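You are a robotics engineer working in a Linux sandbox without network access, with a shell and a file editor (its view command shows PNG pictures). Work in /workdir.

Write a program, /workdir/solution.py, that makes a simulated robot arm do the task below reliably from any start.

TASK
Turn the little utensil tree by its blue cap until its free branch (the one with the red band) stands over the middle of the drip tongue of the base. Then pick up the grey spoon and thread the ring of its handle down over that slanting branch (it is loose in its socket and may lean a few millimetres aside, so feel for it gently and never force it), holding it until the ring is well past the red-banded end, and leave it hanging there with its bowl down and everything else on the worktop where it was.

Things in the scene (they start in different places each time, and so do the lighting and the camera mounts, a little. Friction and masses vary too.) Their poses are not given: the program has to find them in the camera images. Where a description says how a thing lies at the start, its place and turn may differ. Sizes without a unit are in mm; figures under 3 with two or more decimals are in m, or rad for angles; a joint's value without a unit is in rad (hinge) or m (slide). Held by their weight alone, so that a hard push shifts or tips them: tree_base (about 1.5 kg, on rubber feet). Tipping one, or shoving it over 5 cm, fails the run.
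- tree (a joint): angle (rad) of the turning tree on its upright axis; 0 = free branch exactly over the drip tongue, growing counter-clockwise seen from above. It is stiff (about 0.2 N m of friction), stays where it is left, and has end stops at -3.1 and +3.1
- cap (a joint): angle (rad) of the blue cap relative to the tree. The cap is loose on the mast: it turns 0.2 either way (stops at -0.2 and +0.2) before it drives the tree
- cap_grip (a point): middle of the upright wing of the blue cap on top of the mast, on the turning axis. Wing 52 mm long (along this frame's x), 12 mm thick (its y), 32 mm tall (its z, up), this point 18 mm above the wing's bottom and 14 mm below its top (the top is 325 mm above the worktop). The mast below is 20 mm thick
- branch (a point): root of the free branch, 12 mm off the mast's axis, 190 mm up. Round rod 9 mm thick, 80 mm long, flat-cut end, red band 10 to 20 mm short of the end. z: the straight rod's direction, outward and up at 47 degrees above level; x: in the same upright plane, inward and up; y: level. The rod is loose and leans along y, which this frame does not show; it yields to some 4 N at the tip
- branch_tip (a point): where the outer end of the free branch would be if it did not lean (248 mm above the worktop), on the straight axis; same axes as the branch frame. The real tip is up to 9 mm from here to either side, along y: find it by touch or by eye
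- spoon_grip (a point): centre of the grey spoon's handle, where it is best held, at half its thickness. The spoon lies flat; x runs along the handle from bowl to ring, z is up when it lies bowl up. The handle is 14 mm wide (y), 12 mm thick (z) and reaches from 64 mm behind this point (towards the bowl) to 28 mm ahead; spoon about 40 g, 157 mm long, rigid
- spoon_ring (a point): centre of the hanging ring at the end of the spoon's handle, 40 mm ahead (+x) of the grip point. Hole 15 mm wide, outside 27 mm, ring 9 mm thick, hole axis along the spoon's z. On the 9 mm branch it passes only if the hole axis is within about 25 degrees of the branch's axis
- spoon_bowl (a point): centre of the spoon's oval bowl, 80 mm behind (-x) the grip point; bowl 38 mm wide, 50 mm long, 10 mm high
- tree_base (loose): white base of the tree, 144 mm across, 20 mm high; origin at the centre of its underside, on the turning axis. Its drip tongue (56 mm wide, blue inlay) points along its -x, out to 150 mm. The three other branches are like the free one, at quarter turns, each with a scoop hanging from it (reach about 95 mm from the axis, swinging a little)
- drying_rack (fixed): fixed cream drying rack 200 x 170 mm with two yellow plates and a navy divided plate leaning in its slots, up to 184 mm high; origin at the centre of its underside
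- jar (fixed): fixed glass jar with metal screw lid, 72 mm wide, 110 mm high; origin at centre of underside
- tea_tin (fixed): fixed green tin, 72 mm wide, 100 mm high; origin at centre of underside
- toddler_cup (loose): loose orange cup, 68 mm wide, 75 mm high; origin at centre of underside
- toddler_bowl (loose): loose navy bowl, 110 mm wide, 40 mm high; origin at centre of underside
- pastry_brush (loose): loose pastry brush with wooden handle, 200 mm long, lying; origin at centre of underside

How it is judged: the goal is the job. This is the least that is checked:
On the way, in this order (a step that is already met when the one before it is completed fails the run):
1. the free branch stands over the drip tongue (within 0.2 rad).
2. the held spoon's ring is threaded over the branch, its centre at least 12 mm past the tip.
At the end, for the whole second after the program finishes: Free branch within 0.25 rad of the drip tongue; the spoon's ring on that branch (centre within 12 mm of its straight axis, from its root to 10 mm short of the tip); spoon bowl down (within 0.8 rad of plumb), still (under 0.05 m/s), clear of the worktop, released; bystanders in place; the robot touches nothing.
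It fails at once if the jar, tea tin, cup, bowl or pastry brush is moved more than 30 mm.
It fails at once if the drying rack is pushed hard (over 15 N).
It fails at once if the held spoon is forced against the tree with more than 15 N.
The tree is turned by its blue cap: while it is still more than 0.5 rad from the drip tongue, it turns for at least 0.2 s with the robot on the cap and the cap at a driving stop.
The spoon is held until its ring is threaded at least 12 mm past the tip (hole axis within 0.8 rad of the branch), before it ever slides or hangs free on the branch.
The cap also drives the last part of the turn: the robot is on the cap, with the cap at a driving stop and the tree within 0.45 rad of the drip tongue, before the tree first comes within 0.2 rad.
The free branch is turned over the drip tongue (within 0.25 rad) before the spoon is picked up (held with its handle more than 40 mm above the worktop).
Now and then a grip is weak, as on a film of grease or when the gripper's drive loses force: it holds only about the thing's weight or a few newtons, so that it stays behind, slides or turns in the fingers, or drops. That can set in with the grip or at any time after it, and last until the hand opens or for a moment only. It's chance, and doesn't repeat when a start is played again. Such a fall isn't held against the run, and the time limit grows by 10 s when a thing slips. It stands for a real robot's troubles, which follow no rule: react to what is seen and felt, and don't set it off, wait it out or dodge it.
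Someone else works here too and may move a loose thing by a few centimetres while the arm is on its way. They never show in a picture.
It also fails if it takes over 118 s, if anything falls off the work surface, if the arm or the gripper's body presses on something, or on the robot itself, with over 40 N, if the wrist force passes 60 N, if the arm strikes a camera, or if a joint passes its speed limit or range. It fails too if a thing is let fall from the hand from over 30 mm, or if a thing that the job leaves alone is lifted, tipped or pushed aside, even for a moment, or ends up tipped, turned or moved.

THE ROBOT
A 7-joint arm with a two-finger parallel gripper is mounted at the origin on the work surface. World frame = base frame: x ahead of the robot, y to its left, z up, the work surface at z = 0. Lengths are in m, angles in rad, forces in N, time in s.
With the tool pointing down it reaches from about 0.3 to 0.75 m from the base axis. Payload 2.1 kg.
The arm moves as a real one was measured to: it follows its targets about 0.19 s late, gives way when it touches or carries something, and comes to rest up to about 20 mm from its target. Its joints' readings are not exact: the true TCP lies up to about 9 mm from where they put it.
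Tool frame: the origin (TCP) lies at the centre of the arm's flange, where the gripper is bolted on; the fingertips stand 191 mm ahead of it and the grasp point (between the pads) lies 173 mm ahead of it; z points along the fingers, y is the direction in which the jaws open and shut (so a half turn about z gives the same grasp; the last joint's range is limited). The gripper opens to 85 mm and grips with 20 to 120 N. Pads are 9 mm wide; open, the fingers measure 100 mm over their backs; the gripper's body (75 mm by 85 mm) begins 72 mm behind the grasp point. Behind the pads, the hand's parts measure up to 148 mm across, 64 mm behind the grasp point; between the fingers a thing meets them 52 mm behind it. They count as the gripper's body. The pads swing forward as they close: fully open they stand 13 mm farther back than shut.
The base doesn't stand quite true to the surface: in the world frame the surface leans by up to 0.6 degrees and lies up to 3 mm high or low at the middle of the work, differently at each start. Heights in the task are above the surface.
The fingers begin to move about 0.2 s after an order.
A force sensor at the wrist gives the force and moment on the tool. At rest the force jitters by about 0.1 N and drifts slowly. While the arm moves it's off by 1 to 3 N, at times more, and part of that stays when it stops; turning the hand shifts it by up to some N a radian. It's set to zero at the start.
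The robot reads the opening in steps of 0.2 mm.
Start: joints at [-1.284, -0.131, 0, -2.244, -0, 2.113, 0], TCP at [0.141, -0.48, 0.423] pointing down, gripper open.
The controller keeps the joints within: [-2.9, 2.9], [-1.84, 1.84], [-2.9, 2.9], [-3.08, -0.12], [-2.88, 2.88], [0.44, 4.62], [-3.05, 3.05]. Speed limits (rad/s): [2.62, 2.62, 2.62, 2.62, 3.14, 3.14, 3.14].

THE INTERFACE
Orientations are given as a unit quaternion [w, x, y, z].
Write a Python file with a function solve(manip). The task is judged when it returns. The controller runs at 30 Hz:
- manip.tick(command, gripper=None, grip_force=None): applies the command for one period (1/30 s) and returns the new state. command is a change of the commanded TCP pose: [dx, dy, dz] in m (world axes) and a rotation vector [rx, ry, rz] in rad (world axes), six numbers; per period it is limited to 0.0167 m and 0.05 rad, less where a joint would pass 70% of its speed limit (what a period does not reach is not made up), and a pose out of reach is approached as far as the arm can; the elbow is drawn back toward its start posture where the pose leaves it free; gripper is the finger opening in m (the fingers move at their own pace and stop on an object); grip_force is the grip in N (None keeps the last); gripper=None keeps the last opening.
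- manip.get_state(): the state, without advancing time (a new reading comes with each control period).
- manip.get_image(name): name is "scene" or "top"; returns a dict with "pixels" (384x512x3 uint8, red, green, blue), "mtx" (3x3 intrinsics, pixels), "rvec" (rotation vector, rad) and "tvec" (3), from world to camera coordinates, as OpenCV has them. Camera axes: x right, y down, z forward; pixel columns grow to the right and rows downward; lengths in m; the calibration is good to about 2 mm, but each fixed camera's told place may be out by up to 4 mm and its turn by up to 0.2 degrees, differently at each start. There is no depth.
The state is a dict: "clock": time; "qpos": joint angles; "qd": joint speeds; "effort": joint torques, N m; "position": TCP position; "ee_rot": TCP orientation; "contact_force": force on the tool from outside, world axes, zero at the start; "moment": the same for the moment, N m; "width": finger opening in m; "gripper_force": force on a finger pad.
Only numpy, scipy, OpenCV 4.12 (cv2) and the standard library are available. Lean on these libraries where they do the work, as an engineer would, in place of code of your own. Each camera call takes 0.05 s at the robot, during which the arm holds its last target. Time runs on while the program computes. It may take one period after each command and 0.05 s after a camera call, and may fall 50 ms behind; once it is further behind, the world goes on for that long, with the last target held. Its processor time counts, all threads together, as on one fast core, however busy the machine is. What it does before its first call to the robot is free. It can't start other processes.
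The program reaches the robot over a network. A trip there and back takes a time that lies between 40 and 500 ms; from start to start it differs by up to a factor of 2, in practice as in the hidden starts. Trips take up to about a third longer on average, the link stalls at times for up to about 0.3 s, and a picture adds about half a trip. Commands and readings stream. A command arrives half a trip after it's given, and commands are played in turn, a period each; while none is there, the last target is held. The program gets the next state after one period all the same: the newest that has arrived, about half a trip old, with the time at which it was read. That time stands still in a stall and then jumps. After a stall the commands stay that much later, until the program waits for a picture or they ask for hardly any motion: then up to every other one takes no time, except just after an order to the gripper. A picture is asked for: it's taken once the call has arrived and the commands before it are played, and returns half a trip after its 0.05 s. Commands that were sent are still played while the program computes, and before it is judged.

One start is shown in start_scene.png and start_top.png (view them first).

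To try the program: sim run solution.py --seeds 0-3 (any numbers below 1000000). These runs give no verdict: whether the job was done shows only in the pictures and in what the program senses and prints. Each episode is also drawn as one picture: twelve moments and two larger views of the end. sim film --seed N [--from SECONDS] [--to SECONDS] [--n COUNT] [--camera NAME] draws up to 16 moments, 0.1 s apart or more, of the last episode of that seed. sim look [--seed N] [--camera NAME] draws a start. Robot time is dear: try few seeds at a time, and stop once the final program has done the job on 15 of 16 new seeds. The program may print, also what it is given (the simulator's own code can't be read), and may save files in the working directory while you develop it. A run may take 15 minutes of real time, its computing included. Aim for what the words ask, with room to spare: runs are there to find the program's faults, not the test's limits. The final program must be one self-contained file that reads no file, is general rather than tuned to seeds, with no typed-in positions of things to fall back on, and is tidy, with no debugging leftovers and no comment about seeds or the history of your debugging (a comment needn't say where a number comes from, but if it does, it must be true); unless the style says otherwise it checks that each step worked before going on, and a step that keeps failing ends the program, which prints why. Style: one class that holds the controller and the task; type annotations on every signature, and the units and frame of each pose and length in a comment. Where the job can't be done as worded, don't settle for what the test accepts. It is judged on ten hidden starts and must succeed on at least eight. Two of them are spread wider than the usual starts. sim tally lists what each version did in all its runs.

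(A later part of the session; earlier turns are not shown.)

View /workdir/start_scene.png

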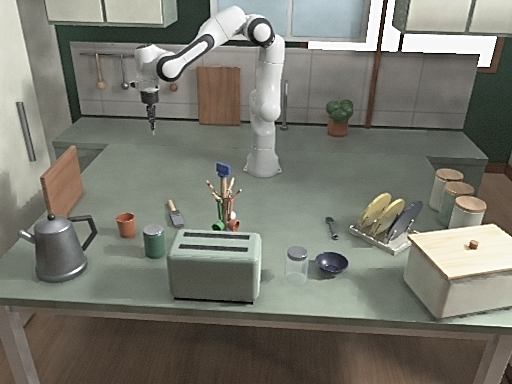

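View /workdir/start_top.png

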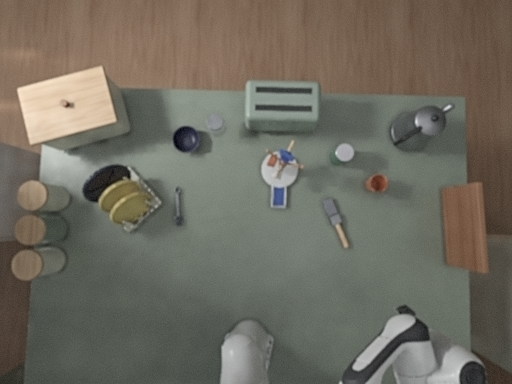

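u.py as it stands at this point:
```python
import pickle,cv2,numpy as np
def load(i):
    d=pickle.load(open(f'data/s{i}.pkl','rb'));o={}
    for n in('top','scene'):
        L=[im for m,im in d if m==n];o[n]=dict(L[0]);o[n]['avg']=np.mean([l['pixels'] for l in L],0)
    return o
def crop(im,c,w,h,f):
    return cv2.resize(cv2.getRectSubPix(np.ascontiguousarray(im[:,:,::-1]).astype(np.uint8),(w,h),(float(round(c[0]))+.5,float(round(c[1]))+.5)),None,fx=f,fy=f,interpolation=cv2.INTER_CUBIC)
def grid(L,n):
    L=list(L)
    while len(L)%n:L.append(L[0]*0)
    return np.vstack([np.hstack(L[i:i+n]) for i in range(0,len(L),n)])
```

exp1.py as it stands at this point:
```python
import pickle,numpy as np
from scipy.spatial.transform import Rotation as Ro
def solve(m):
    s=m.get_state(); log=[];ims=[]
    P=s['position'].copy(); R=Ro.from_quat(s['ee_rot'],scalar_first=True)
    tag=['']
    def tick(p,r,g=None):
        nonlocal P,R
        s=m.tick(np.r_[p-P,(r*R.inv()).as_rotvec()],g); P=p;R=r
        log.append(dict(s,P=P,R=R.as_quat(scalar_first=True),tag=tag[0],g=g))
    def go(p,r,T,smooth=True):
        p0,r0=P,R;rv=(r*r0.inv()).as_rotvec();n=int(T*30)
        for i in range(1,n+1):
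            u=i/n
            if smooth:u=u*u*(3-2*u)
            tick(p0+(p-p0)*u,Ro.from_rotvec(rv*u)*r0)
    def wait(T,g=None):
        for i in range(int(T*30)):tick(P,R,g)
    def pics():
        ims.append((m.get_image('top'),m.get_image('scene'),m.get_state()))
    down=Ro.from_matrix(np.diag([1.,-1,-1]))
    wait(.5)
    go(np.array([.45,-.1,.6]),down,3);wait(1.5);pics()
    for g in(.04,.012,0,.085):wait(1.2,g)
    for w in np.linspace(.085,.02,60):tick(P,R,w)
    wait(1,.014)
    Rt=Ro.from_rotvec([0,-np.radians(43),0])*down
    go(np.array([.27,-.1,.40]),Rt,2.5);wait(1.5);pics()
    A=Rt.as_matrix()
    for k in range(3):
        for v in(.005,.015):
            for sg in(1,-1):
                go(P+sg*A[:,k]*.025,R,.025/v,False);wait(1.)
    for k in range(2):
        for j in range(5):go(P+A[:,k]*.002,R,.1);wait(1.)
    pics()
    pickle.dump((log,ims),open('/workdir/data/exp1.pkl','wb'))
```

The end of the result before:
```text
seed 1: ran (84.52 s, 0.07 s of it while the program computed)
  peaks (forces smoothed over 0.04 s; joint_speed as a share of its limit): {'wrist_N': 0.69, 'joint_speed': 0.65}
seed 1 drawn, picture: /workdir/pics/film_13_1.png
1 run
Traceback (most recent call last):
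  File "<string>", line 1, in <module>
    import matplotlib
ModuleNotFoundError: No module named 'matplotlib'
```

```bash
cd /workdir; cat >> u.py <<'E'
from scipy.spatial.transform import Rotation as Ro
def plot(t,panels,fn,W=1900,H=230):
    out=[];cols=[(0,0,255),(0,150,0),(255,0,0),(150,150,255),(120,220,120),(255,170,170),(0,0,0)]
    for name,Y in panels:
        Y=np.asarray(Y,float).reshape(len(t),-1);im=np.full((H,W,3),255,np.uint8);lo,hi=np.nanmin(Y),np.nanmax(Y)+1e-9
        fx=lambda x:60+(x-t[0])/(t[-1]-t[0])*(W-70);fy=lambda y:H-15-(y-lo)/(hi-lo)*(H-25)
        st=10**np.floor(np.log10((hi-lo)/2));st*=2 if (hi-lo)/st>10 else 1
        for y in np.arange(np.ceil(lo/st)*st,hi,st):
            cv2.line(im,(60,int(fy(y))),(W,int(fy(y))),(225,)*3);cv2.putText(im,'%.4g'%round(y,6),(2,int(fy(y))+4),0,.4,(0,0,0))
        for x in np.arange(np.ceil(t[0]),t[-1],1 if t[-1]-t[0]<45 else 2):
            cv2.line(im,(int(fx(x)),0),(int(fx(x)),H),(235,)*3);cv2.putText(im,'%d'%x,(int(fx(x)),H-2),0,.4,(0,0,0))
        for k in range(Y.shape[1]):cv2.polylines(im,[np.c_[fx(t),fy(Y[:,k])].astype(np.int32)],0,cols[k%7],1,cv2.LINE_AA)
        cv2.putText(im,name,(70,15),0,.55,(0,0,0));out.append(im)
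    cv2.imwrite(fn,np.vstack(out))
E
cat > a1.py <<'E'
from u import *
log,ims=pickle.load(open('data/exp1.pkl','rb'))
g=lambda k:np.array([l[k] for l in log])
t=g('clock');R=Ro.from_quat(g('ee_rot'),scalar_first=True);Rc=Ro.from_quat(g('R'),scalar_first=True)
tip=g('position')+R.apply([0,0,.185]);tc=g('P')+Rc.apply([0,0,.185]);A=Rc[-1].as_matrix()
m=t>21
plot(t[m],[('tip',np.c_[(tip-tc[-1])@A,(tc-tc[-1])@A][m]*1e3),('err',((tip-tc)@A)[m]*1e3),('rot',(R*Rc.inv()).as_rotvec()[m]),('F',(g('contact_force')@A)[m]),('M',(g('moment')@A)[m]),('qd',g('qd')[m])],'z.png')
m=~m
plot(t[m],[('err',((tip-tc))[m]*1e3),('rot',(R*Rc.inv()).as_rotvec()[m]),('F',(g('contact_force'))[m]),('w',g('width')[m]),('gf',g('gripper_force')[m])],'z2.png',H=160)
cv2.imwrite('z3.png',grid([cv2.resize(i['pixels'][:,:,::-1],None,fx=1.8,fy=1.8,interpolation=cv2.INTER_CUBIC) for x in ims[:2] for i in x[:2]],2))
E
python3 a1.py
```

View /workdir/z.png

View /workdir/z2.png

View /workdir/z3.png

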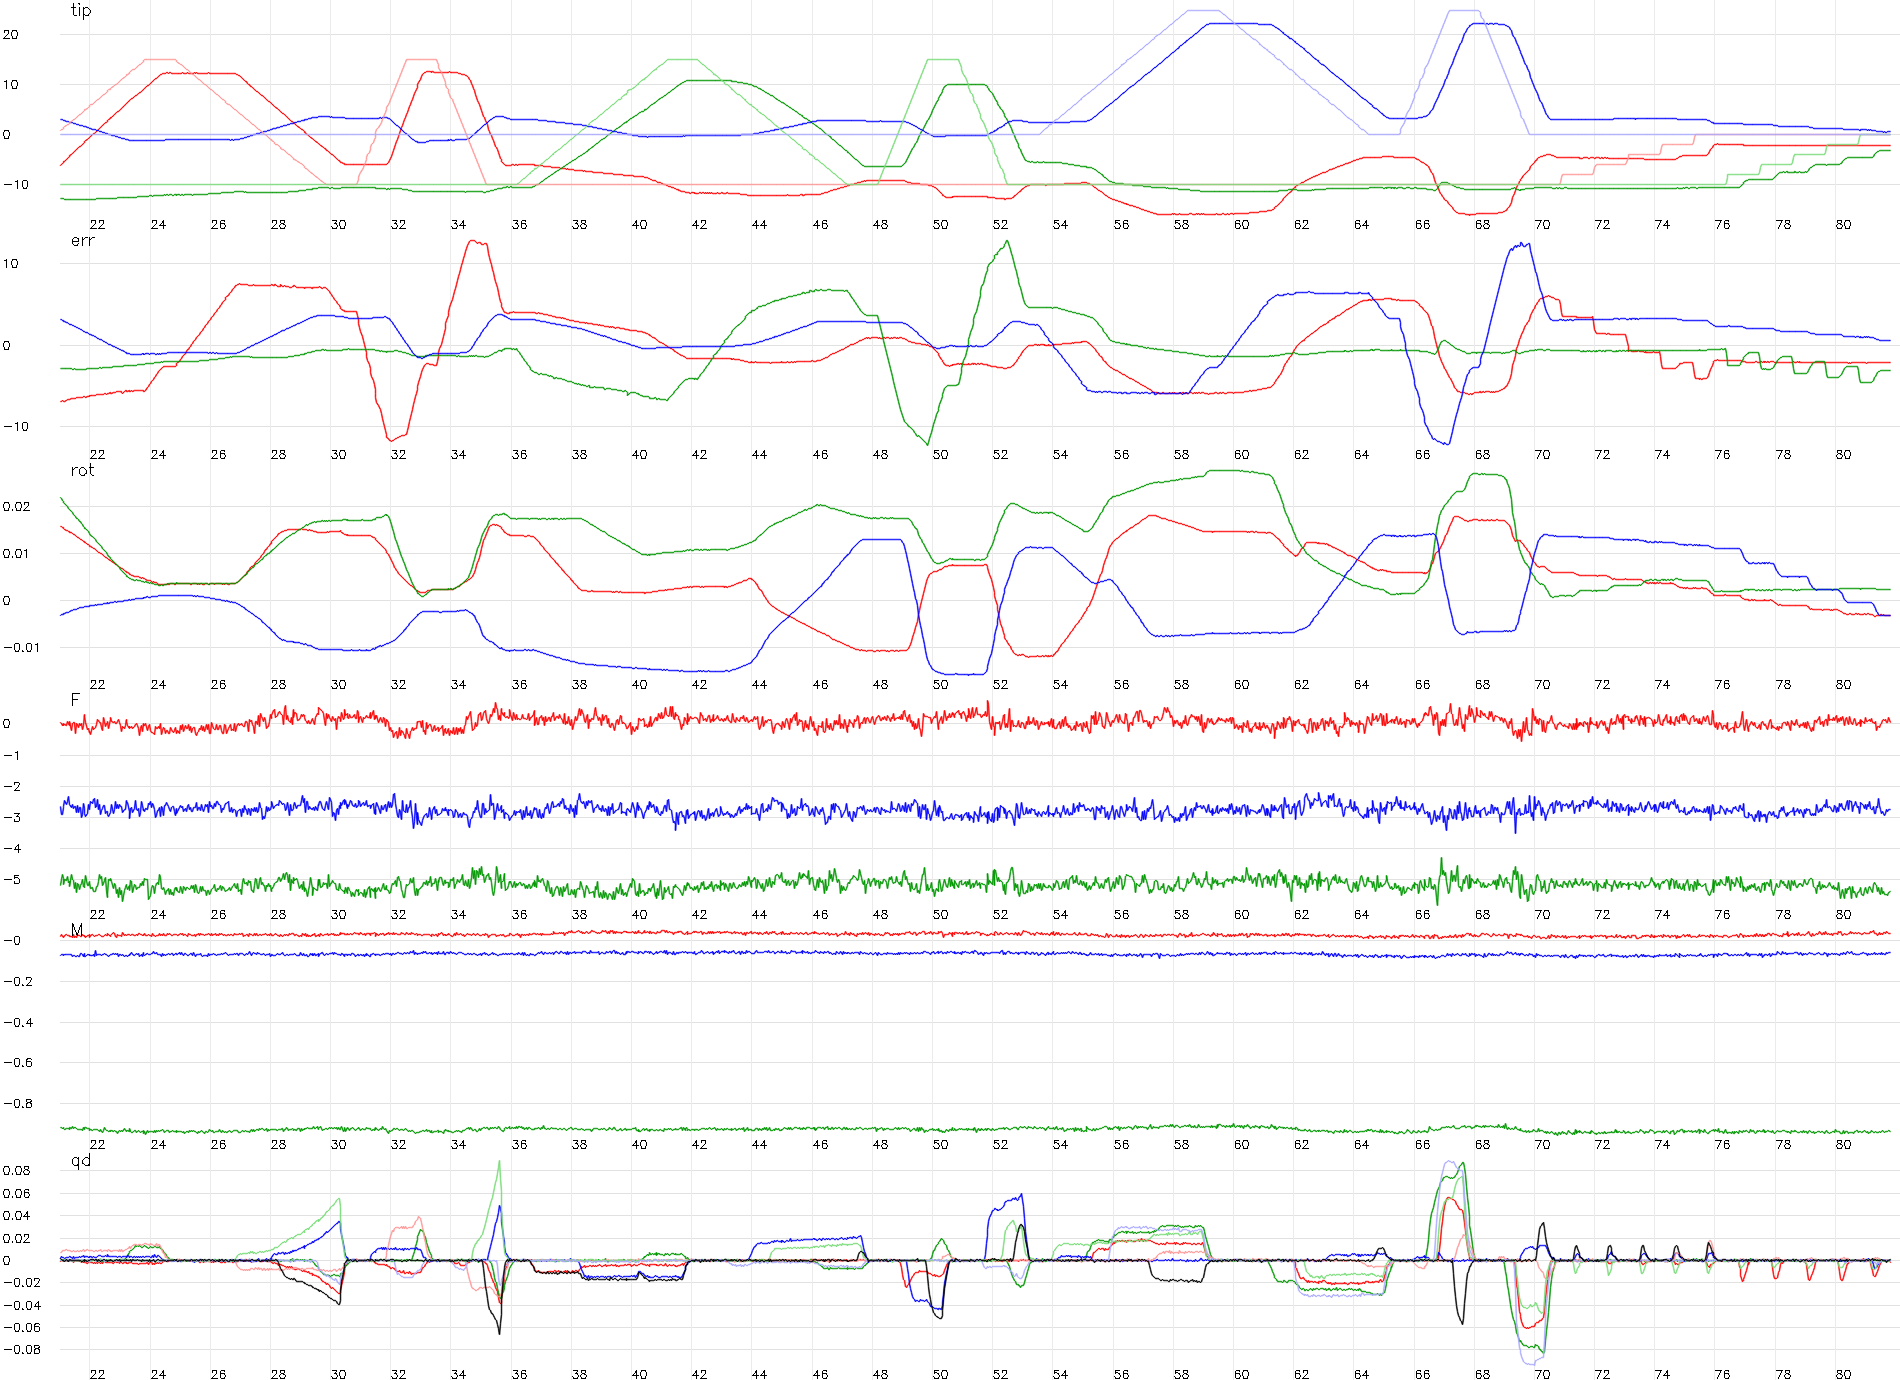

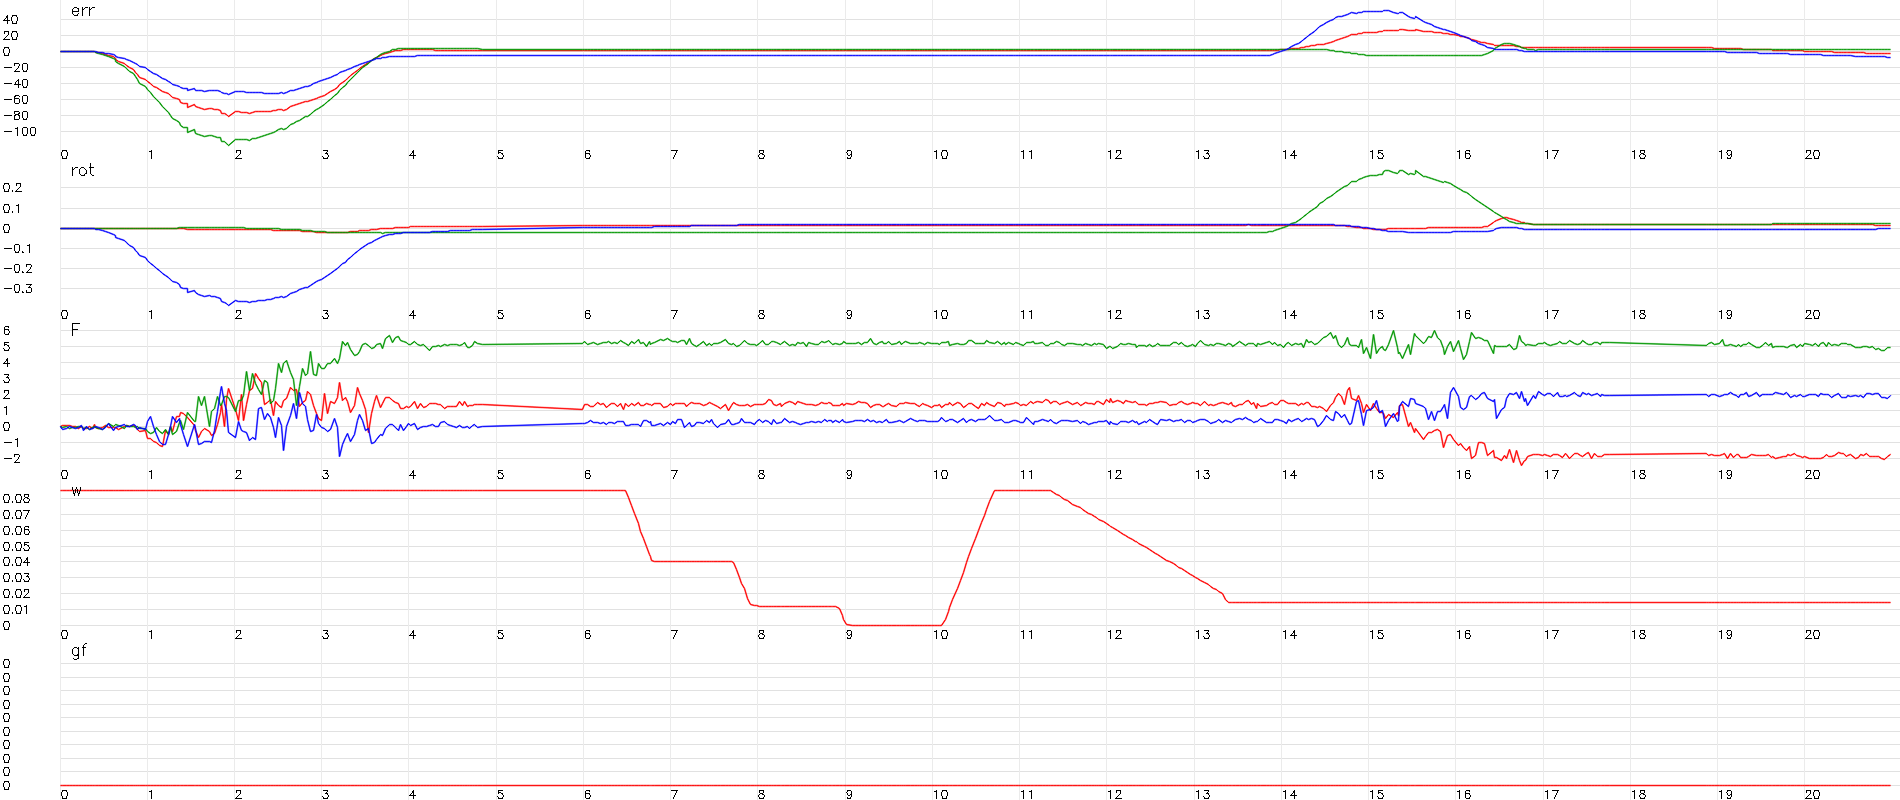

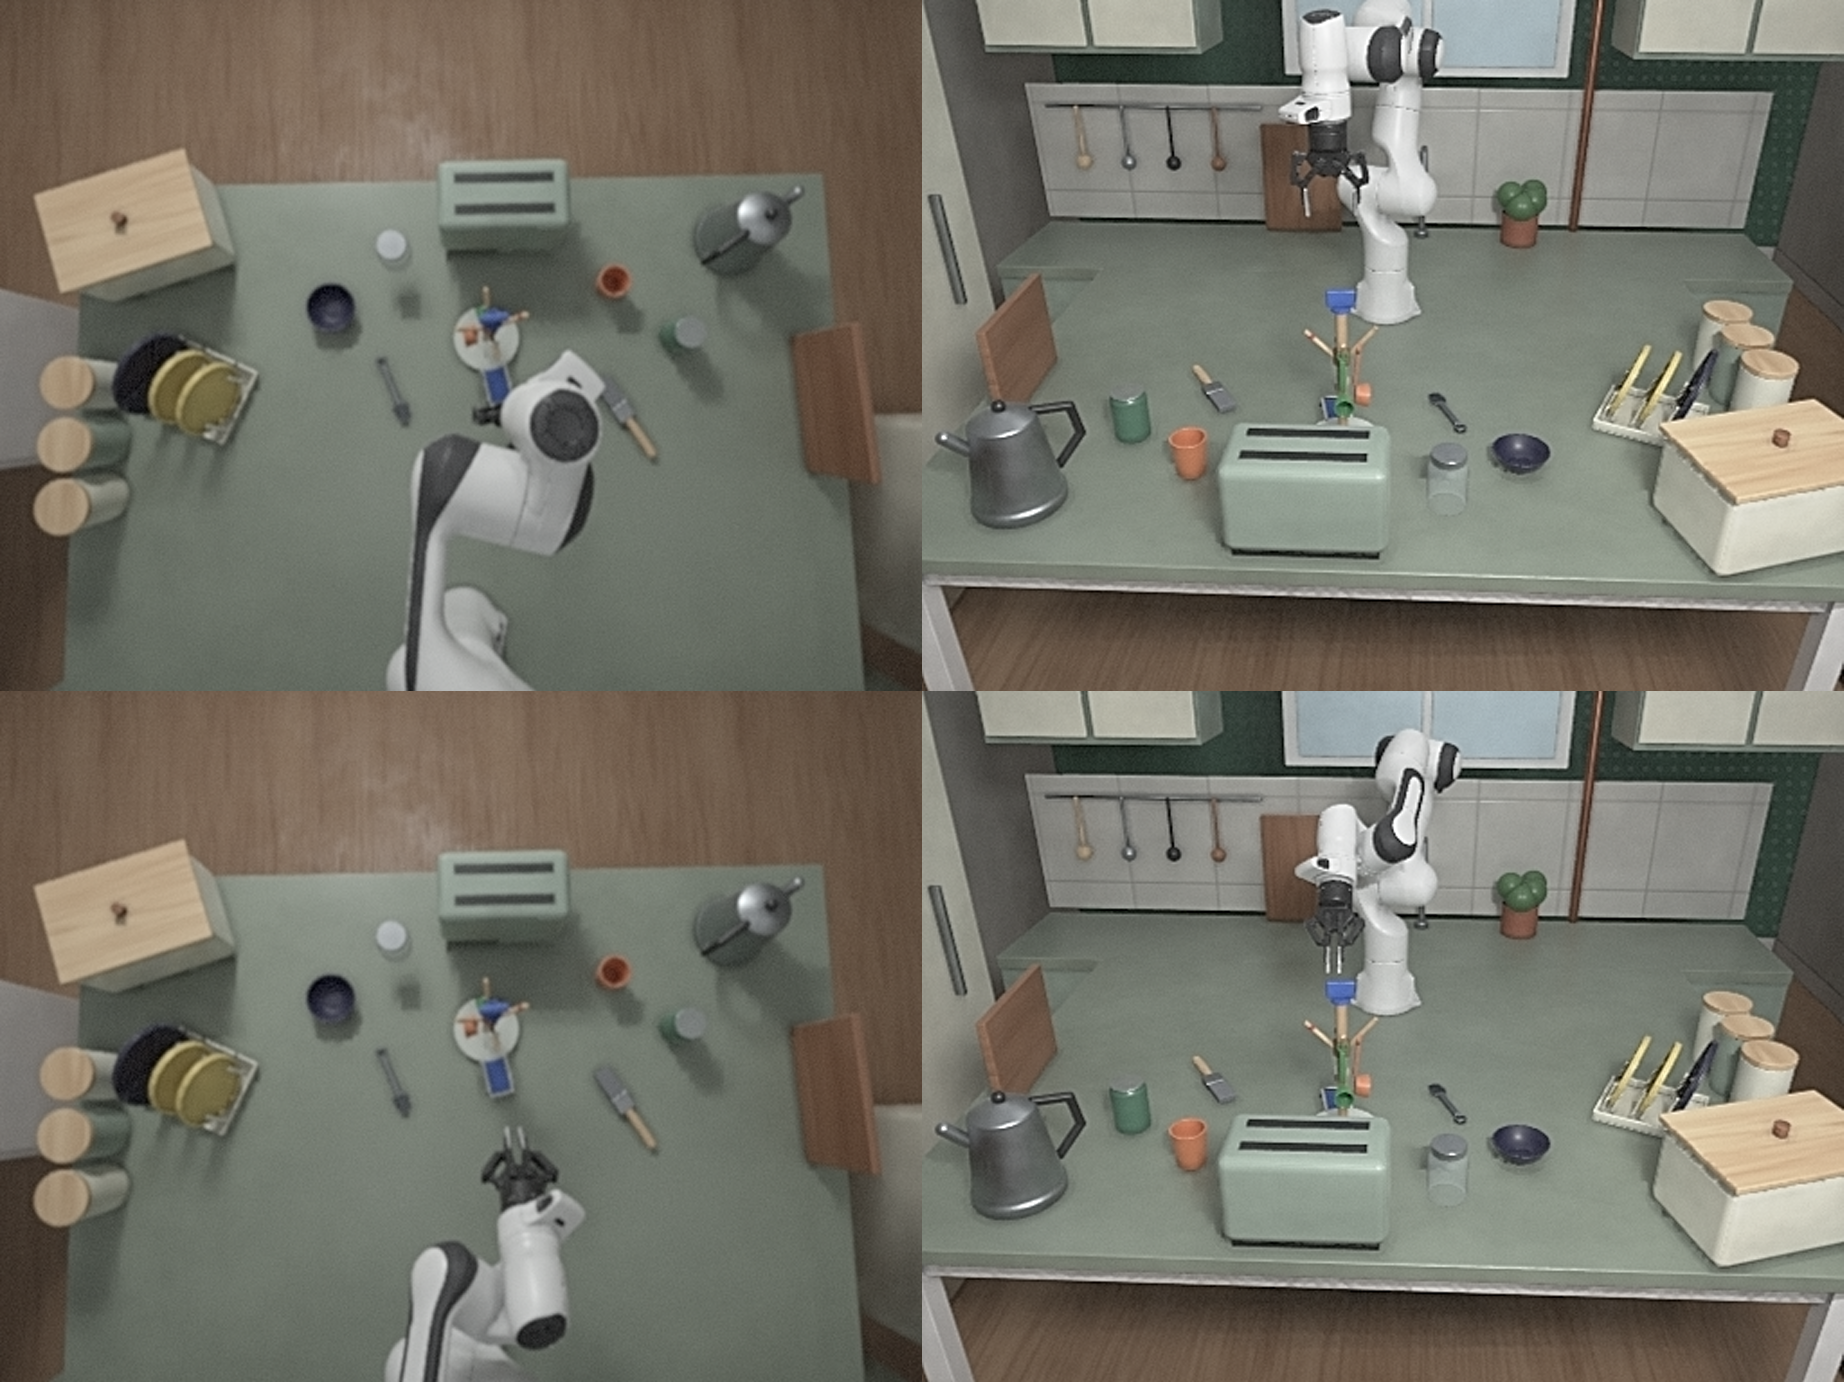

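```bash
cd /workdir; cat >> u.py <<'E'
DH=[(0,.333,0),(0,0,-np.pi/2),(0,.316,np.pi/2),(.0825,0,np.pi/2),(-.0825,.384,-np.pi/2),(0,0,np.pi/2),(.088,.107,np.pi/2)]
def fk(q):
    T=np.eye(4);Z=[];O=[]
    for (a,d,al),th in zip(DH,q):
        c,s,ca,sa=np.cos(th),np.sin(th),np.cos(al),np.sin(al)
        T=T@np.array([[c,-s,0,a],[s*ca,c*ca,-sa,-d*sa],[s*sa,c*sa,ca,d*ca],[0,0,0,1]]);Z.append(T[:3,2]);O.append(T[:3,3])
    Z=np.array(Z);O=np.array(O)
    return T,np.vstack([np.cross(Z,T[:3,3]-O).T,Z.T])
E
cat > a2.py <<'E'
from u import *
np.set_printoptions(precision=3,suppress=True,linewidth=200)
log,ims=pickle.load(open('data/exp1.pkl','rb'))
for l in log[::90]:
    T,J=fk(l['qpos']);print(l['clock'],l['qpos'],T[:3,3]-l['position'],(Ro.from_matrix(T[:3,:3]).inv()*Ro.from_quat(l['ee_rot'],scalar_first=True)).as_rotvec(),np.linalg.svd(J)[1][-1].round(3))
g=lambda k:np.array([l[k] for l in log]);t=g('clock');m=t>18
plot(t[m],[('q%d'%(i+1),g('qpos')[m,i]) for i in range(7)],'z.png',H=180)
print(np.unique(np.diff(t).round(3),return_counts=True))
E
python3 a2.py
```

View /workdir/z.png

```text
0.0 [-1.284 -0.128 -0.    -2.245  0.     2.113 -0.   ] [ 0. -0.  0.] [ 0.  0. -0.] 0.217
2.8667 [-0.771 -0.47   0.224 -2.242  0.093  1.799 -0.222] [-0.  0.  0.] [ 0.  0. -0.] 0.214
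6.9917 [-0.368 -0.327  0.121 -2.002  0.058  1.695 -0.269] [-0. -0.  0.] [ 0.  0. -0.] 0.195
9.9917 [-0.274 -0.325  0.041 -2.002  0.034  1.695 -0.258] [-0. -0.  0.] [ 0.  0. -0.] 0.196
12.9833 [-0.245 -0.324  0.016 -2.002  0.026  1.695 -0.251] [-0. -0.  0.] [ 0.  0. -0.] 0.196
15.9667 [-0.202 -0.772 -0.103 -2.839  0.115  2.562 -0.356] [-0.  0.  0.] [ 0.  0. -0.] 0.18
20.0833 [-0.319 -0.906  0.106 -3.07   0.777  2.795 -0.866] [-0. -0.  0.] [ 0. -0. -0.] 0.099
23.0417 [-0.322 -0.906  0.115 -3.051  0.777  2.795 -0.866] [-0. -0.  0.] [ 0. -0.  0.] 0.103
26.0833 [-0.326 -0.891  0.12  -3.033  0.777  2.795 -0.866] [-0. -0.  0.] [ 0.  0. -0.] 0.106
29.0833 [-0.333 -0.891  0.127 -3.051  0.803  2.795 -0.878] [-0. -0.  0.] [0. 0. 0.] 0.101
32.0833 [-0.362 -0.903  0.166 -3.058  0.855  2.782 -0.916] [-0.  0.  0.] [ 0.  0. -0.] 0.098
35.0833 [-0.374 -0.893  0.176 -3.037  0.862  2.767 -0.916] [-0. -0.  0.] [ 0. -0.  0.] 0.102
38.075 [-0.402 -0.906  0.192 -3.057  0.9    2.762 -0.961] [-0.  0.  0.] [0. 0. 0.] 0.096
41.0833 [-0.417 -0.902  0.153 -3.057  0.9    2.76  -1.009] [-0.  0.  0.] [0. 0. 0.] 0.096
44.0833 [-0.419 -0.898  0.144 -3.057  0.9    2.757 -1.021] [-0.  0.  0.] [0. 0. 0.] 0.096
47.0833 [-0.42  -0.904  0.198 -3.057  0.929  2.749 -1.021] [-0.  0.  0.] [0. 0. 0.] 0.095
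50.0833 [-0.435 -0.909  0.18  -3.057  0.938  2.745 -1.028] [-0.  0.  0.] [0. 0. 0.] 0.095
53.0833 [-0.44  -0.912  0.228 -3.055  0.958  2.733 -1.035] [-0.  0.  0.] [0. 0. 0.] 0.095
56.0833 [-0.431 -0.897  0.234 -3.055  0.989  2.736 -1.033] [-0. -0.  0.] [ 0. -0.  0.] 0.093
59.075 [-0.383 -0.814  0.234 -3.043  1.052  2.819 -1.066] [-0. -0.  0.] [ 0. -0.  0.] 0.084
62.075 [-0.383 -0.826  0.234 -3.041  1.052  2.82  -1.066] [-0. -0.  0.] [ 0. -0.  0.] 0.084
65.0833 [-0.439 -0.906  0.244 -3.045  1.017  2.728 -1.063] [-0. -0.  0.] [0. 0. 0.] 0.093
68.075 [-0.398 -0.812  0.247 -3.038  1.072  2.808 -1.082] [-0. -0.  0.] [0. 0. 0.] 0.084
71.075 [-0.453 -0.911  0.257 -3.044  1.033  2.718 -1.072] [-0. -0.  0.] [0. 0. 0.] 0.093
74.075 [-0.455 -0.911  0.261 -3.044  1.027  2.718 -1.065] [-0. -0.  0.] [ 0. -0.  0.] 0.094
77.0833 [-0.46  -0.911  0.264 -3.039  1.022  2.718 -1.06 ] [-0. -0.  0.] [0. 0. 0.] 0.095
80.0833 [-0.468 -0.911  0.264 -3.038  1.019  2.718 -1.06 ] [-0. -0.  0.] [0. 0. 0.] 0.095
(array([0.   , 0.008, 0.017, 0.025, 0.033, 0.042, 0.05 , 0.058, 0.067, 0.075, 0.092, 0.108, 0.125, 1.108, 1.15 ]), array([  28,   47,  132,  326, 1407,  239,  116,   59,   19,   15,    1,    1,    1,    1,    1]))
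```

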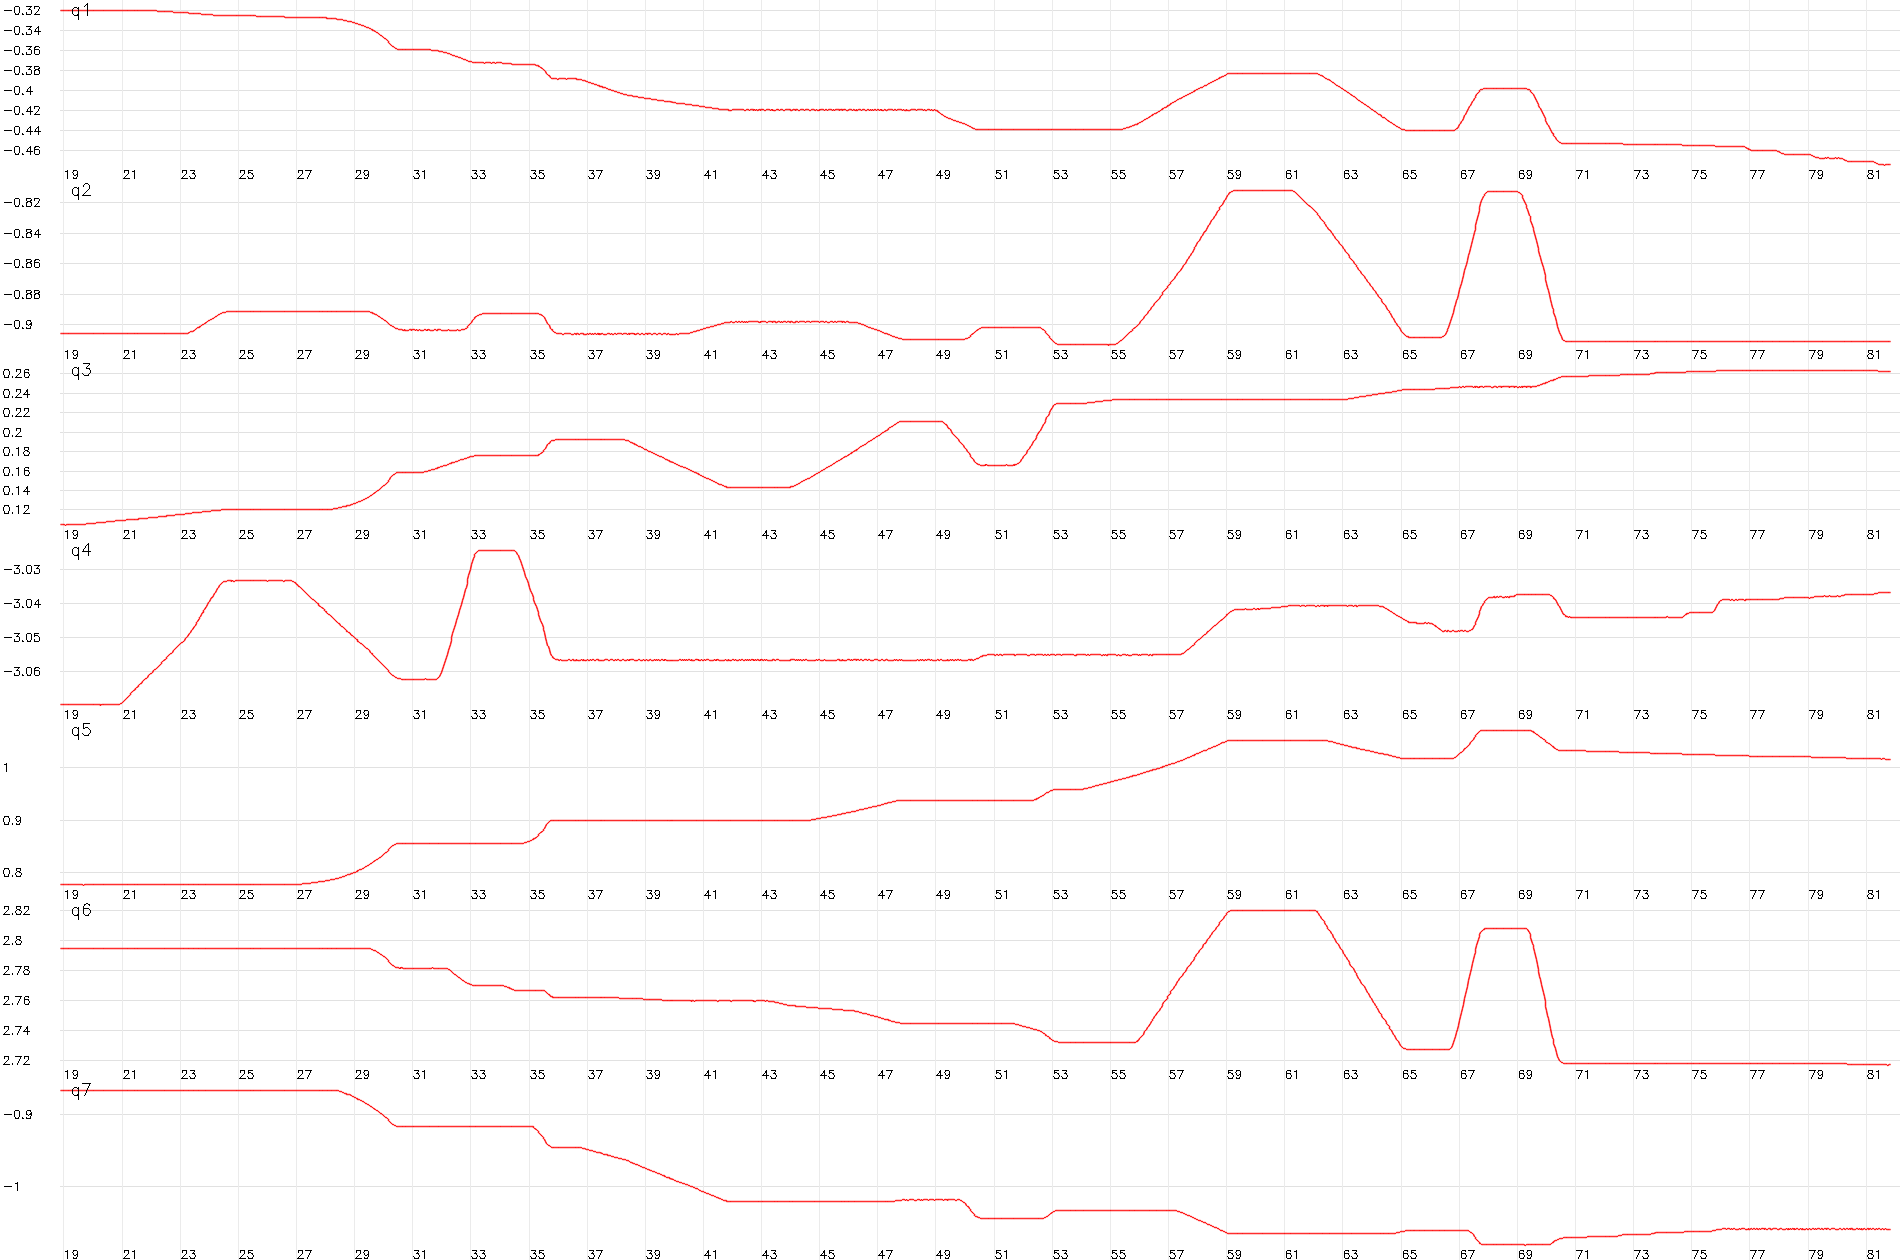

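```bash
cd /workdir; cat > exp2.py <<'E'
import pickle,numpy as np
from scipy.spatial.transform import Rotation as Ro
DH=[(0,.333,0),(0,0,-np.pi/2),(0,.316,np.pi/2),(.0825,0,np.pi/2),(-.0825,.384,-np.pi/2),(0,0,np.pi/2),(.088,.107,np.pi/2)]
def fk(q):
    T=np.eye(4);Z=[];O=[]
    for (a,d,al),th in zip(DH,q):
        c,s,ca,sa=np.cos(th),np.sin(th),np.cos(al),np.sin(al)
        T=T@np.array([[c,-s,0,a],[s*ca,c*ca,-sa,-d*sa],[s*sa,c*sa,ca,d*ca],[0,0,0,1]]);Z.append(T[:3,2]);O.append(T[:3,3])
    Z=np.array(Z);O=np.array(O)
    return T,np.vstack([np.cross(Z,T[:3,3]-O).T,Z.T])
def solve(m):
    s=m.get_state(); log=[];ims=[]
    P=s['position'].copy(); R=Ro.from_quat(s['ee_rot'],scalar_first=True)
    Pc,Rc=P,R;amp=0;pat=[1,-1];k=0
    def tick(p,r,g=None):
        nonlocal P,R,Pc,Rc,s,k
        J=fk(s['qpos'])[1];k+=1
        d=J@(amp*np.array([1,1,-1,1,-1,-1,-1.]))*pat[k%len(pat)]
        pc=p+d[:3];rc=Ro.from_rotvec(d[3:])*r
        c=np.r_[pc-Pc,(rc*Rc.inv()).as_rotvec()]
        c*=min(1,.0165/(np.linalg.norm(c[:3])+1e-9),.049/(np.linalg.norm(c[3:])+1e-9))
        s=m.tick(c,g); P=p;R=r;Pc=Pc+c[:3];Rc=Ro.from_rotvec(c[3:])*Rc
        log.append(dict(s,P=P,R=R.as_quat(scalar_first=True),c=c))
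    def go(p,r,T,smooth=True):
        p0,r0=P,R;rv=(r*r0.inv()).as_rotvec();n=int(T*30)
        for i in range(1,n+1):
            u=i/n
            if smooth:u=u*u*(3-2*u)
            tick(p0+(p-p0)*u,Ro.from_rotvec(rv*u)*r0)
    def wait(T,g=None):
        for i in range(int(T*30)):tick(P,R,g)
    down=Ro.from_matrix(np.diag([1.,-1,-1]))
    Rt=Ro.from_rotvec([0,-np.radians(23),0])*down
    go(np.array([.37,-.1,.42]),Rt,3);wait(2)
    A=Rt.as_matrix();print(s['qpos'],fk(s['qpos'])[1]@np.array([1,1,-1,1,-1,-1,-1.]))
    for amp,pat in((0,[1]),(.012,[1,-1]),(.012,[1,1,-1,-1]),(.02,[0,1,1,0,-1,-1])):
        wait(1)
        for a in range(3):
            for sg in(1,-1):
                go(P+sg*A[:,a]*.02,R,1.3,False);wait(1.)
    pickle.dump((log,ims),open('/workdir/data/exp2.pkl','wb'))
E
sim run exp2.py --seeds 1; sed -i 's/exp1/exp2/; s/t>21/t>4/; /^m=~m/,$d' a1.py; python3 a1.py
```

View /workdir/z.png

```text
seed 1: ran (65.68 s)
  peaks (forces smoothed over 0.04 s; joint_speed as a share of its limit): {'wrist_N': 0.73, 'joint_speed': 0.19}
  printed:
    [-0.32640448 -0.56478478  0.07028073 -2.74903139  0.27310943  2.54845297
     -0.46434125] [ 0.25456854  0.00369487 -0.00355042 -0.1970613   0.92810309  1.87600004]
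seed 1 drawn, picture: /workdir/pics/film_14_1.png
1 run
```

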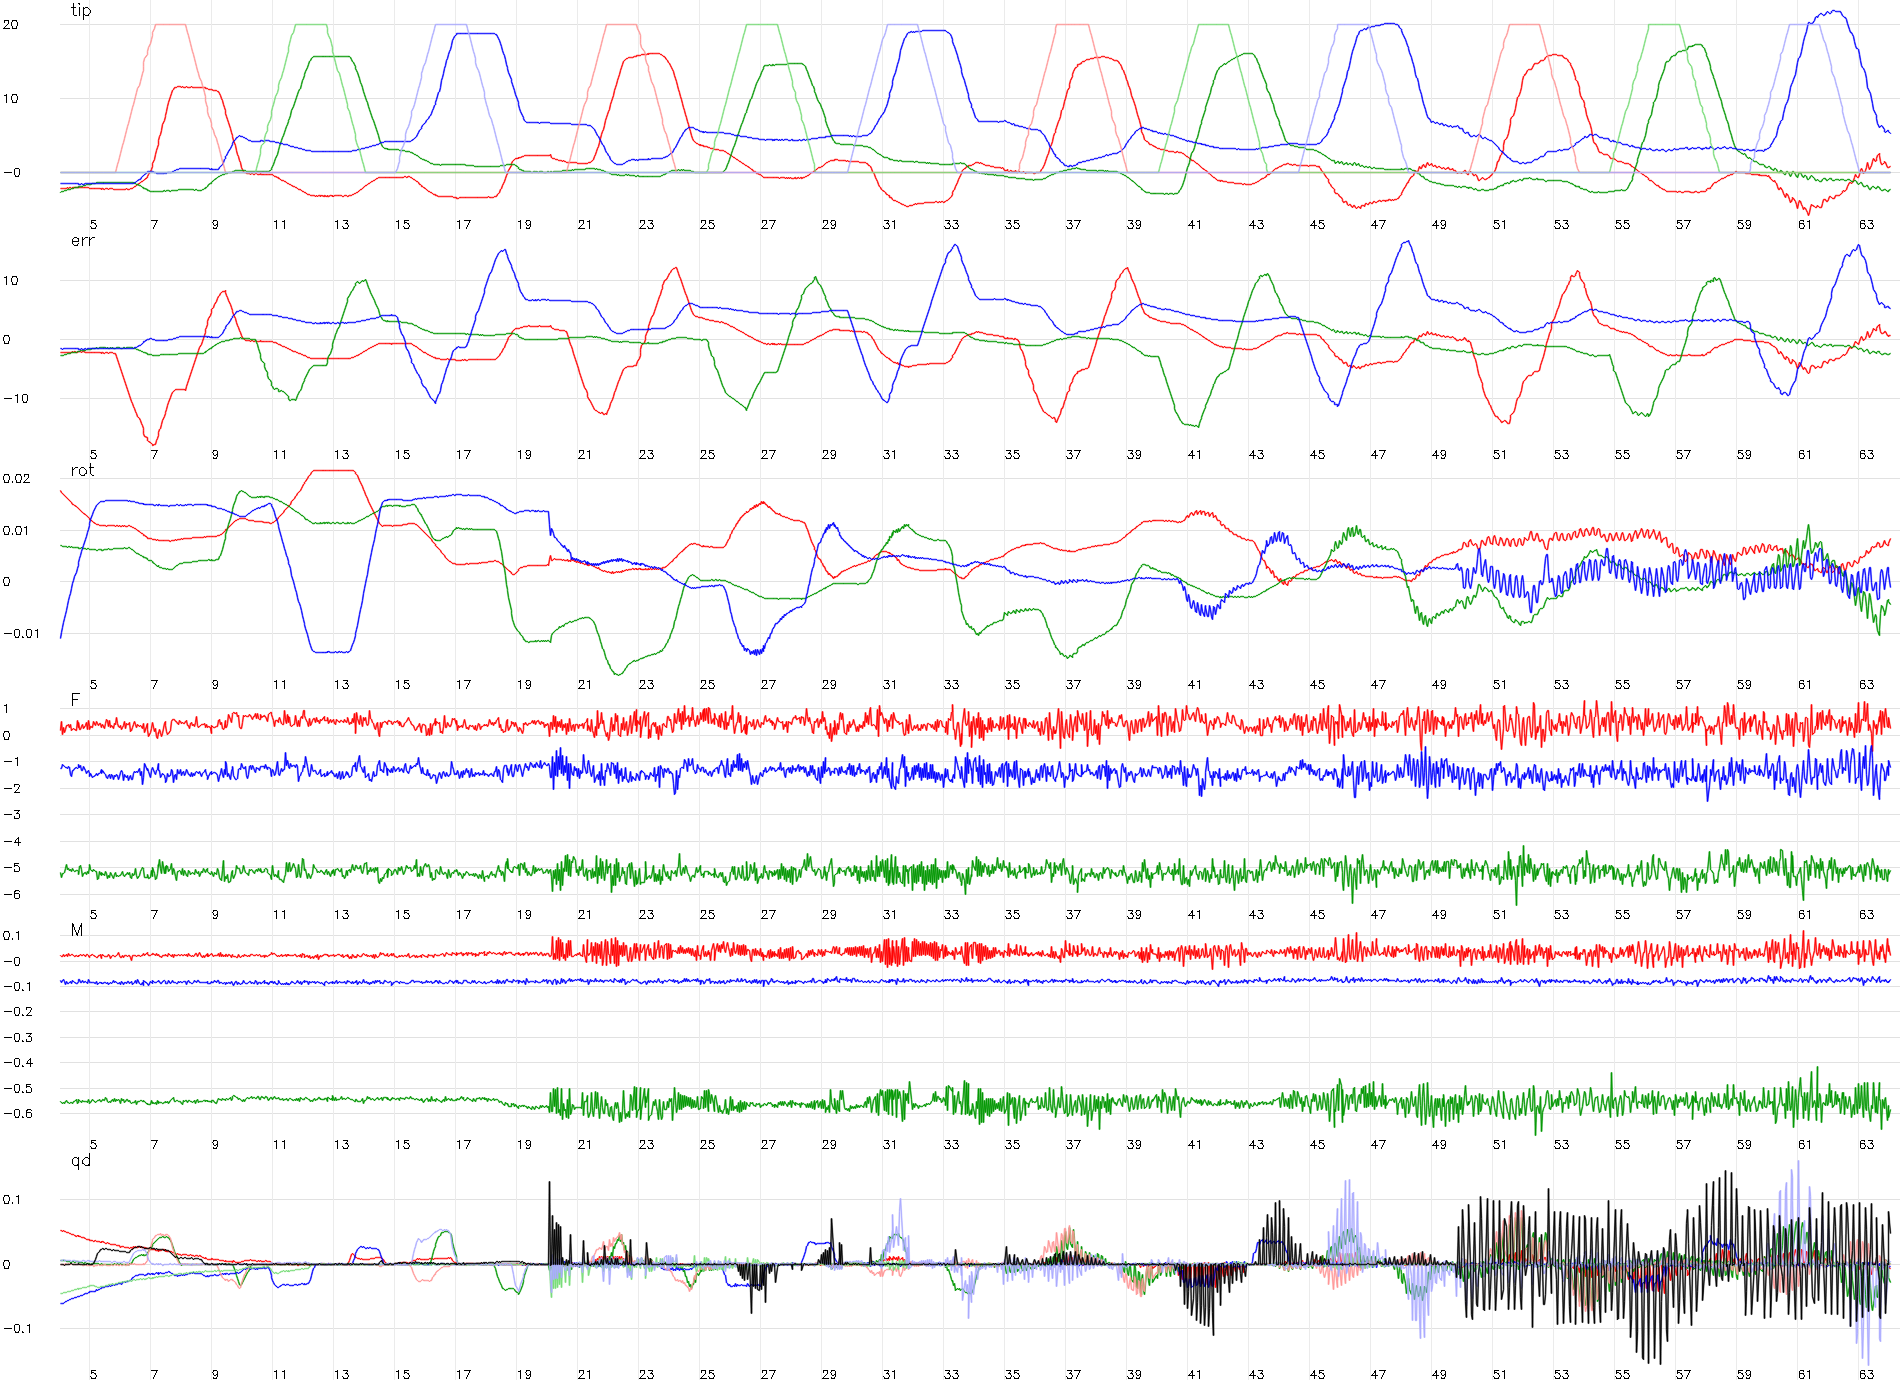

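```bash
cd /workdir; cat > a3.py <<'E'
from u import *
import sys
np.set_printoptions(precision=4,suppress=True,linewidth=200)
log,ims=pickle.load(open('data/exp2.pkl','rb'))
g=lambda k:np.array([l[k] for l in log]);t=g('clock');q=g('qpos');qd=g('qd')
H=np.array([-1.284,-0.131,0,-2.244,0,2.113,0])
def run(k,W):
    qt=H.copy();T,_=fk(qt);P=T[:3,3].copy();R=Ro.from_matrix(T[:3,:3]);Q=[]
    for c in g('c'):
        P=P+c[:3];R=Ro.from_rotvec(c[3:])*R
        for it in range(3):
            T,J=fk(qt);e=np.r_[P-T[:3,3],(R*Ro.from_matrix(T[:3,:3]).inv()).as_rotvec()];Jp=np.linalg.pinv(J)
            qt=qt+Jp@e+(it==0)*k*(np.eye(7)-Jp@J)@(W*(H-qt))
        Q.append(qt)
    return np.array(Q)
tc=np.arange(len(t))/30
print((t-tc)[::60])
for k,W in[(.01,np.ones(7)),(.02,np.r_[0,1,1,1,1,1,0]),(.02,np.r_[0,0,1,0,0,0,0]),(.01,np.r_[0,1,1,1,1,1,1]),(.01,np.r_[0,1,1,1,1,1,0]),(.01,np.r_[0,0,1,0,0,0,0])]:
    Q=run(k,W);print(k,W);print((Q-q)[[145,200,300,450,590,1000,1800]])
print(q[[90,145,200,300,450,590,1000,1800]])
E
python3 a3.py
```

```text
[ 0.     -0.15   -0.125  -0.1333 -0.1417 -0.1333 -0.1333 -0.125  -0.1417 -0.125  -0.1333 -0.1417 -0.1583 -0.1333 -0.1333 -0.125  -0.1417 -0.1417 -0.1333 -0.1333 -0.15   -0.1417 -0.1417 -0.1417
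 -0.125  -0.125  -0.1333 -0.1417 -0.125  -0.125  -0.125  -0.1333 -0.1333]
0.01 [1. 1. 1. 1. 1. 1. 1.]
[[-0.1419 -0.0075  0.1527  0.0064  0.1254 -0.0052 -0.0851]
 [-0.1944  0.0191  0.2122  0.0398  0.1644 -0.0144 -0.0949]
 [-0.2313 -0.0433  0.248  -0.0123  0.214  -0.0192 -0.1389]
 [-0.2409 -0.0342  0.2681 -0.0042  0.2255 -0.0209 -0.1346]
 [-0.2487 -0.0305  0.2627  0.016   0.2206 -0.0666 -0.1404]
 [-0.2632 -0.0619  0.2816  0.0088  0.2582 -0.0644 -0.155 ]
 [-0.2528  0.0219  0.276   0.0282  0.2365 -0.0359 -0.2015]]
0.02 [0 1 1 1 1 1 0]
[[ 0.0268  0.0027 -0.0239 -0.0031 -0.0398  0.0236  0.0331]
 [ 0.0191  0.0289 -0.0095  0.0296 -0.0351  0.0165  0.0482]
 [ 0.0107 -0.0357 -0.0079 -0.0238 -0.0287  0.0152  0.0346]
 [ 0.0003 -0.0275  0.0128 -0.0154 -0.017   0.0125  0.0388]
 [-0.0025 -0.0246  0.0018  0.0049 -0.0279 -0.0335  0.0373]
 [-0.0107 -0.0571  0.0101 -0.003  -0.008  -0.0304  0.0347]
 [ 0.0044  0.027   0.0041  0.0178 -0.006  -0.0049 -0.0278]]
0.02 [0 0 1 0 0 0 0]
[[-0.0691 -0.0012  0.0772  0.0018  0.0555  0.0091 -0.0351]
 [-0.0879  0.0269  0.1026  0.0339  0.0668  0.0037 -0.0249]
 [-0.083  -0.035   0.0924 -0.0204  0.0682  0.0055 -0.0346]
 [-0.078  -0.0263  0.0969 -0.0128  0.0645  0.005  -0.0194]
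 [-0.0737 -0.0231  0.0783  0.0071  0.0466 -0.0398 -0.016 ]
 [-0.0687 -0.0553  0.0734 -0.0013  0.0558 -0.0351 -0.0108]
 [-0.0561  0.0287  0.0688  0.0194  0.0531 -0.0095 -0.0702]]
0.01 [0 1 1 1 1 1 1]
[[ 0.0227  0.0026 -0.0195 -0.0029 -0.0356  0.0231  0.0301]
 [ 0.0326  0.0288 -0.0237  0.0291 -0.0483  0.0178  0.0576]
 [ 0.0538 -0.0376 -0.0544 -0.0248 -0.0745  0.018   0.0674]
 [ 0.0827 -0.0322 -0.0763 -0.0169 -0.1056  0.0167  0.1022]
 [ 0.0879 -0.0305 -0.0962  0.0035 -0.1256 -0.0297  0.1071]
 [ 0.1001 -0.0658 -0.112  -0.0042 -0.1344 -0.0272  0.1247]
 [ 0.119   0.0187 -0.1195  0.0165 -0.1221 -0.0013  0.0553]]
0.01 [0 1 1 1 1 1 0]
[[-0.0523 -0.0002  0.0596  0.0008  0.0391  0.012  -0.0234]
 [-0.0632  0.0279  0.0768  0.0328  0.0436  0.0072 -0.0083]
 [-0.0503 -0.0347  0.0576 -0.0218  0.0348  0.0094 -0.0108]
 [-0.029  -0.0267  0.0443 -0.0146  0.0138  0.0101  0.0168]
 [-0.0193 -0.024   0.0199  0.0053 -0.01   -0.0347  0.0245]
 [-0.0013 -0.0576 -0.0002 -0.0032 -0.0185 -0.0298  0.0422]
 [ 0.0136  0.0266 -0.0058  0.0176 -0.0152 -0.0044 -0.0213]]
0.01 [0 0 1 0 0 0 0]
[[-0.1207 -0.0054  0.1309  0.005   0.1053 -0.0008 -0.0707]
 [-0.1527  0.0228  0.1695  0.0373  0.1266 -0.0067 -0.0678]
 [-0.1499 -0.0373  0.1631 -0.0171  0.1351 -0.0042 -0.0825]
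 [-0.1284 -0.0272  0.1504 -0.0106  0.1155 -0.0015 -0.0559]
 [-0.1129 -0.0233  0.1201  0.0087  0.0867 -0.0444 -0.0447]
 [-0.0715 -0.0552  0.0765 -0.0012  0.0589 -0.0353 -0.013 ]
 [-0.0423  0.0285  0.0541  0.0189  0.0397 -0.0083 -0.0606]]
[[-0.4992 -0.585   0.148  -2.7469  0.3139  2.4836 -0.4506]
 [-0.3325 -0.5651  0.0774 -2.7488  0.2786  2.5477 -0.4645]
 [-0.2731 -0.5628  0.0139 -2.751   0.2215  2.5572 -0.4356]
 [-0.2249 -0.5275 -0.0367 -2.7314  0.1727  2.5655 -0.3983]
 [-0.2081 -0.5359 -0.0643 -2.7399  0.1543  2.5687 -0.3976]
 [-0.1951 -0.5392 -0.0643 -2.7605  0.1543  2.6154 -0.3883]
 [-0.1741 -0.5095 -0.0862 -2.7664  0.1235  2.6371 -0.3573]
 [-0.1872 -0.551  -0.078  -2.7558  0.1258  2.5885 -0.3526]]
```

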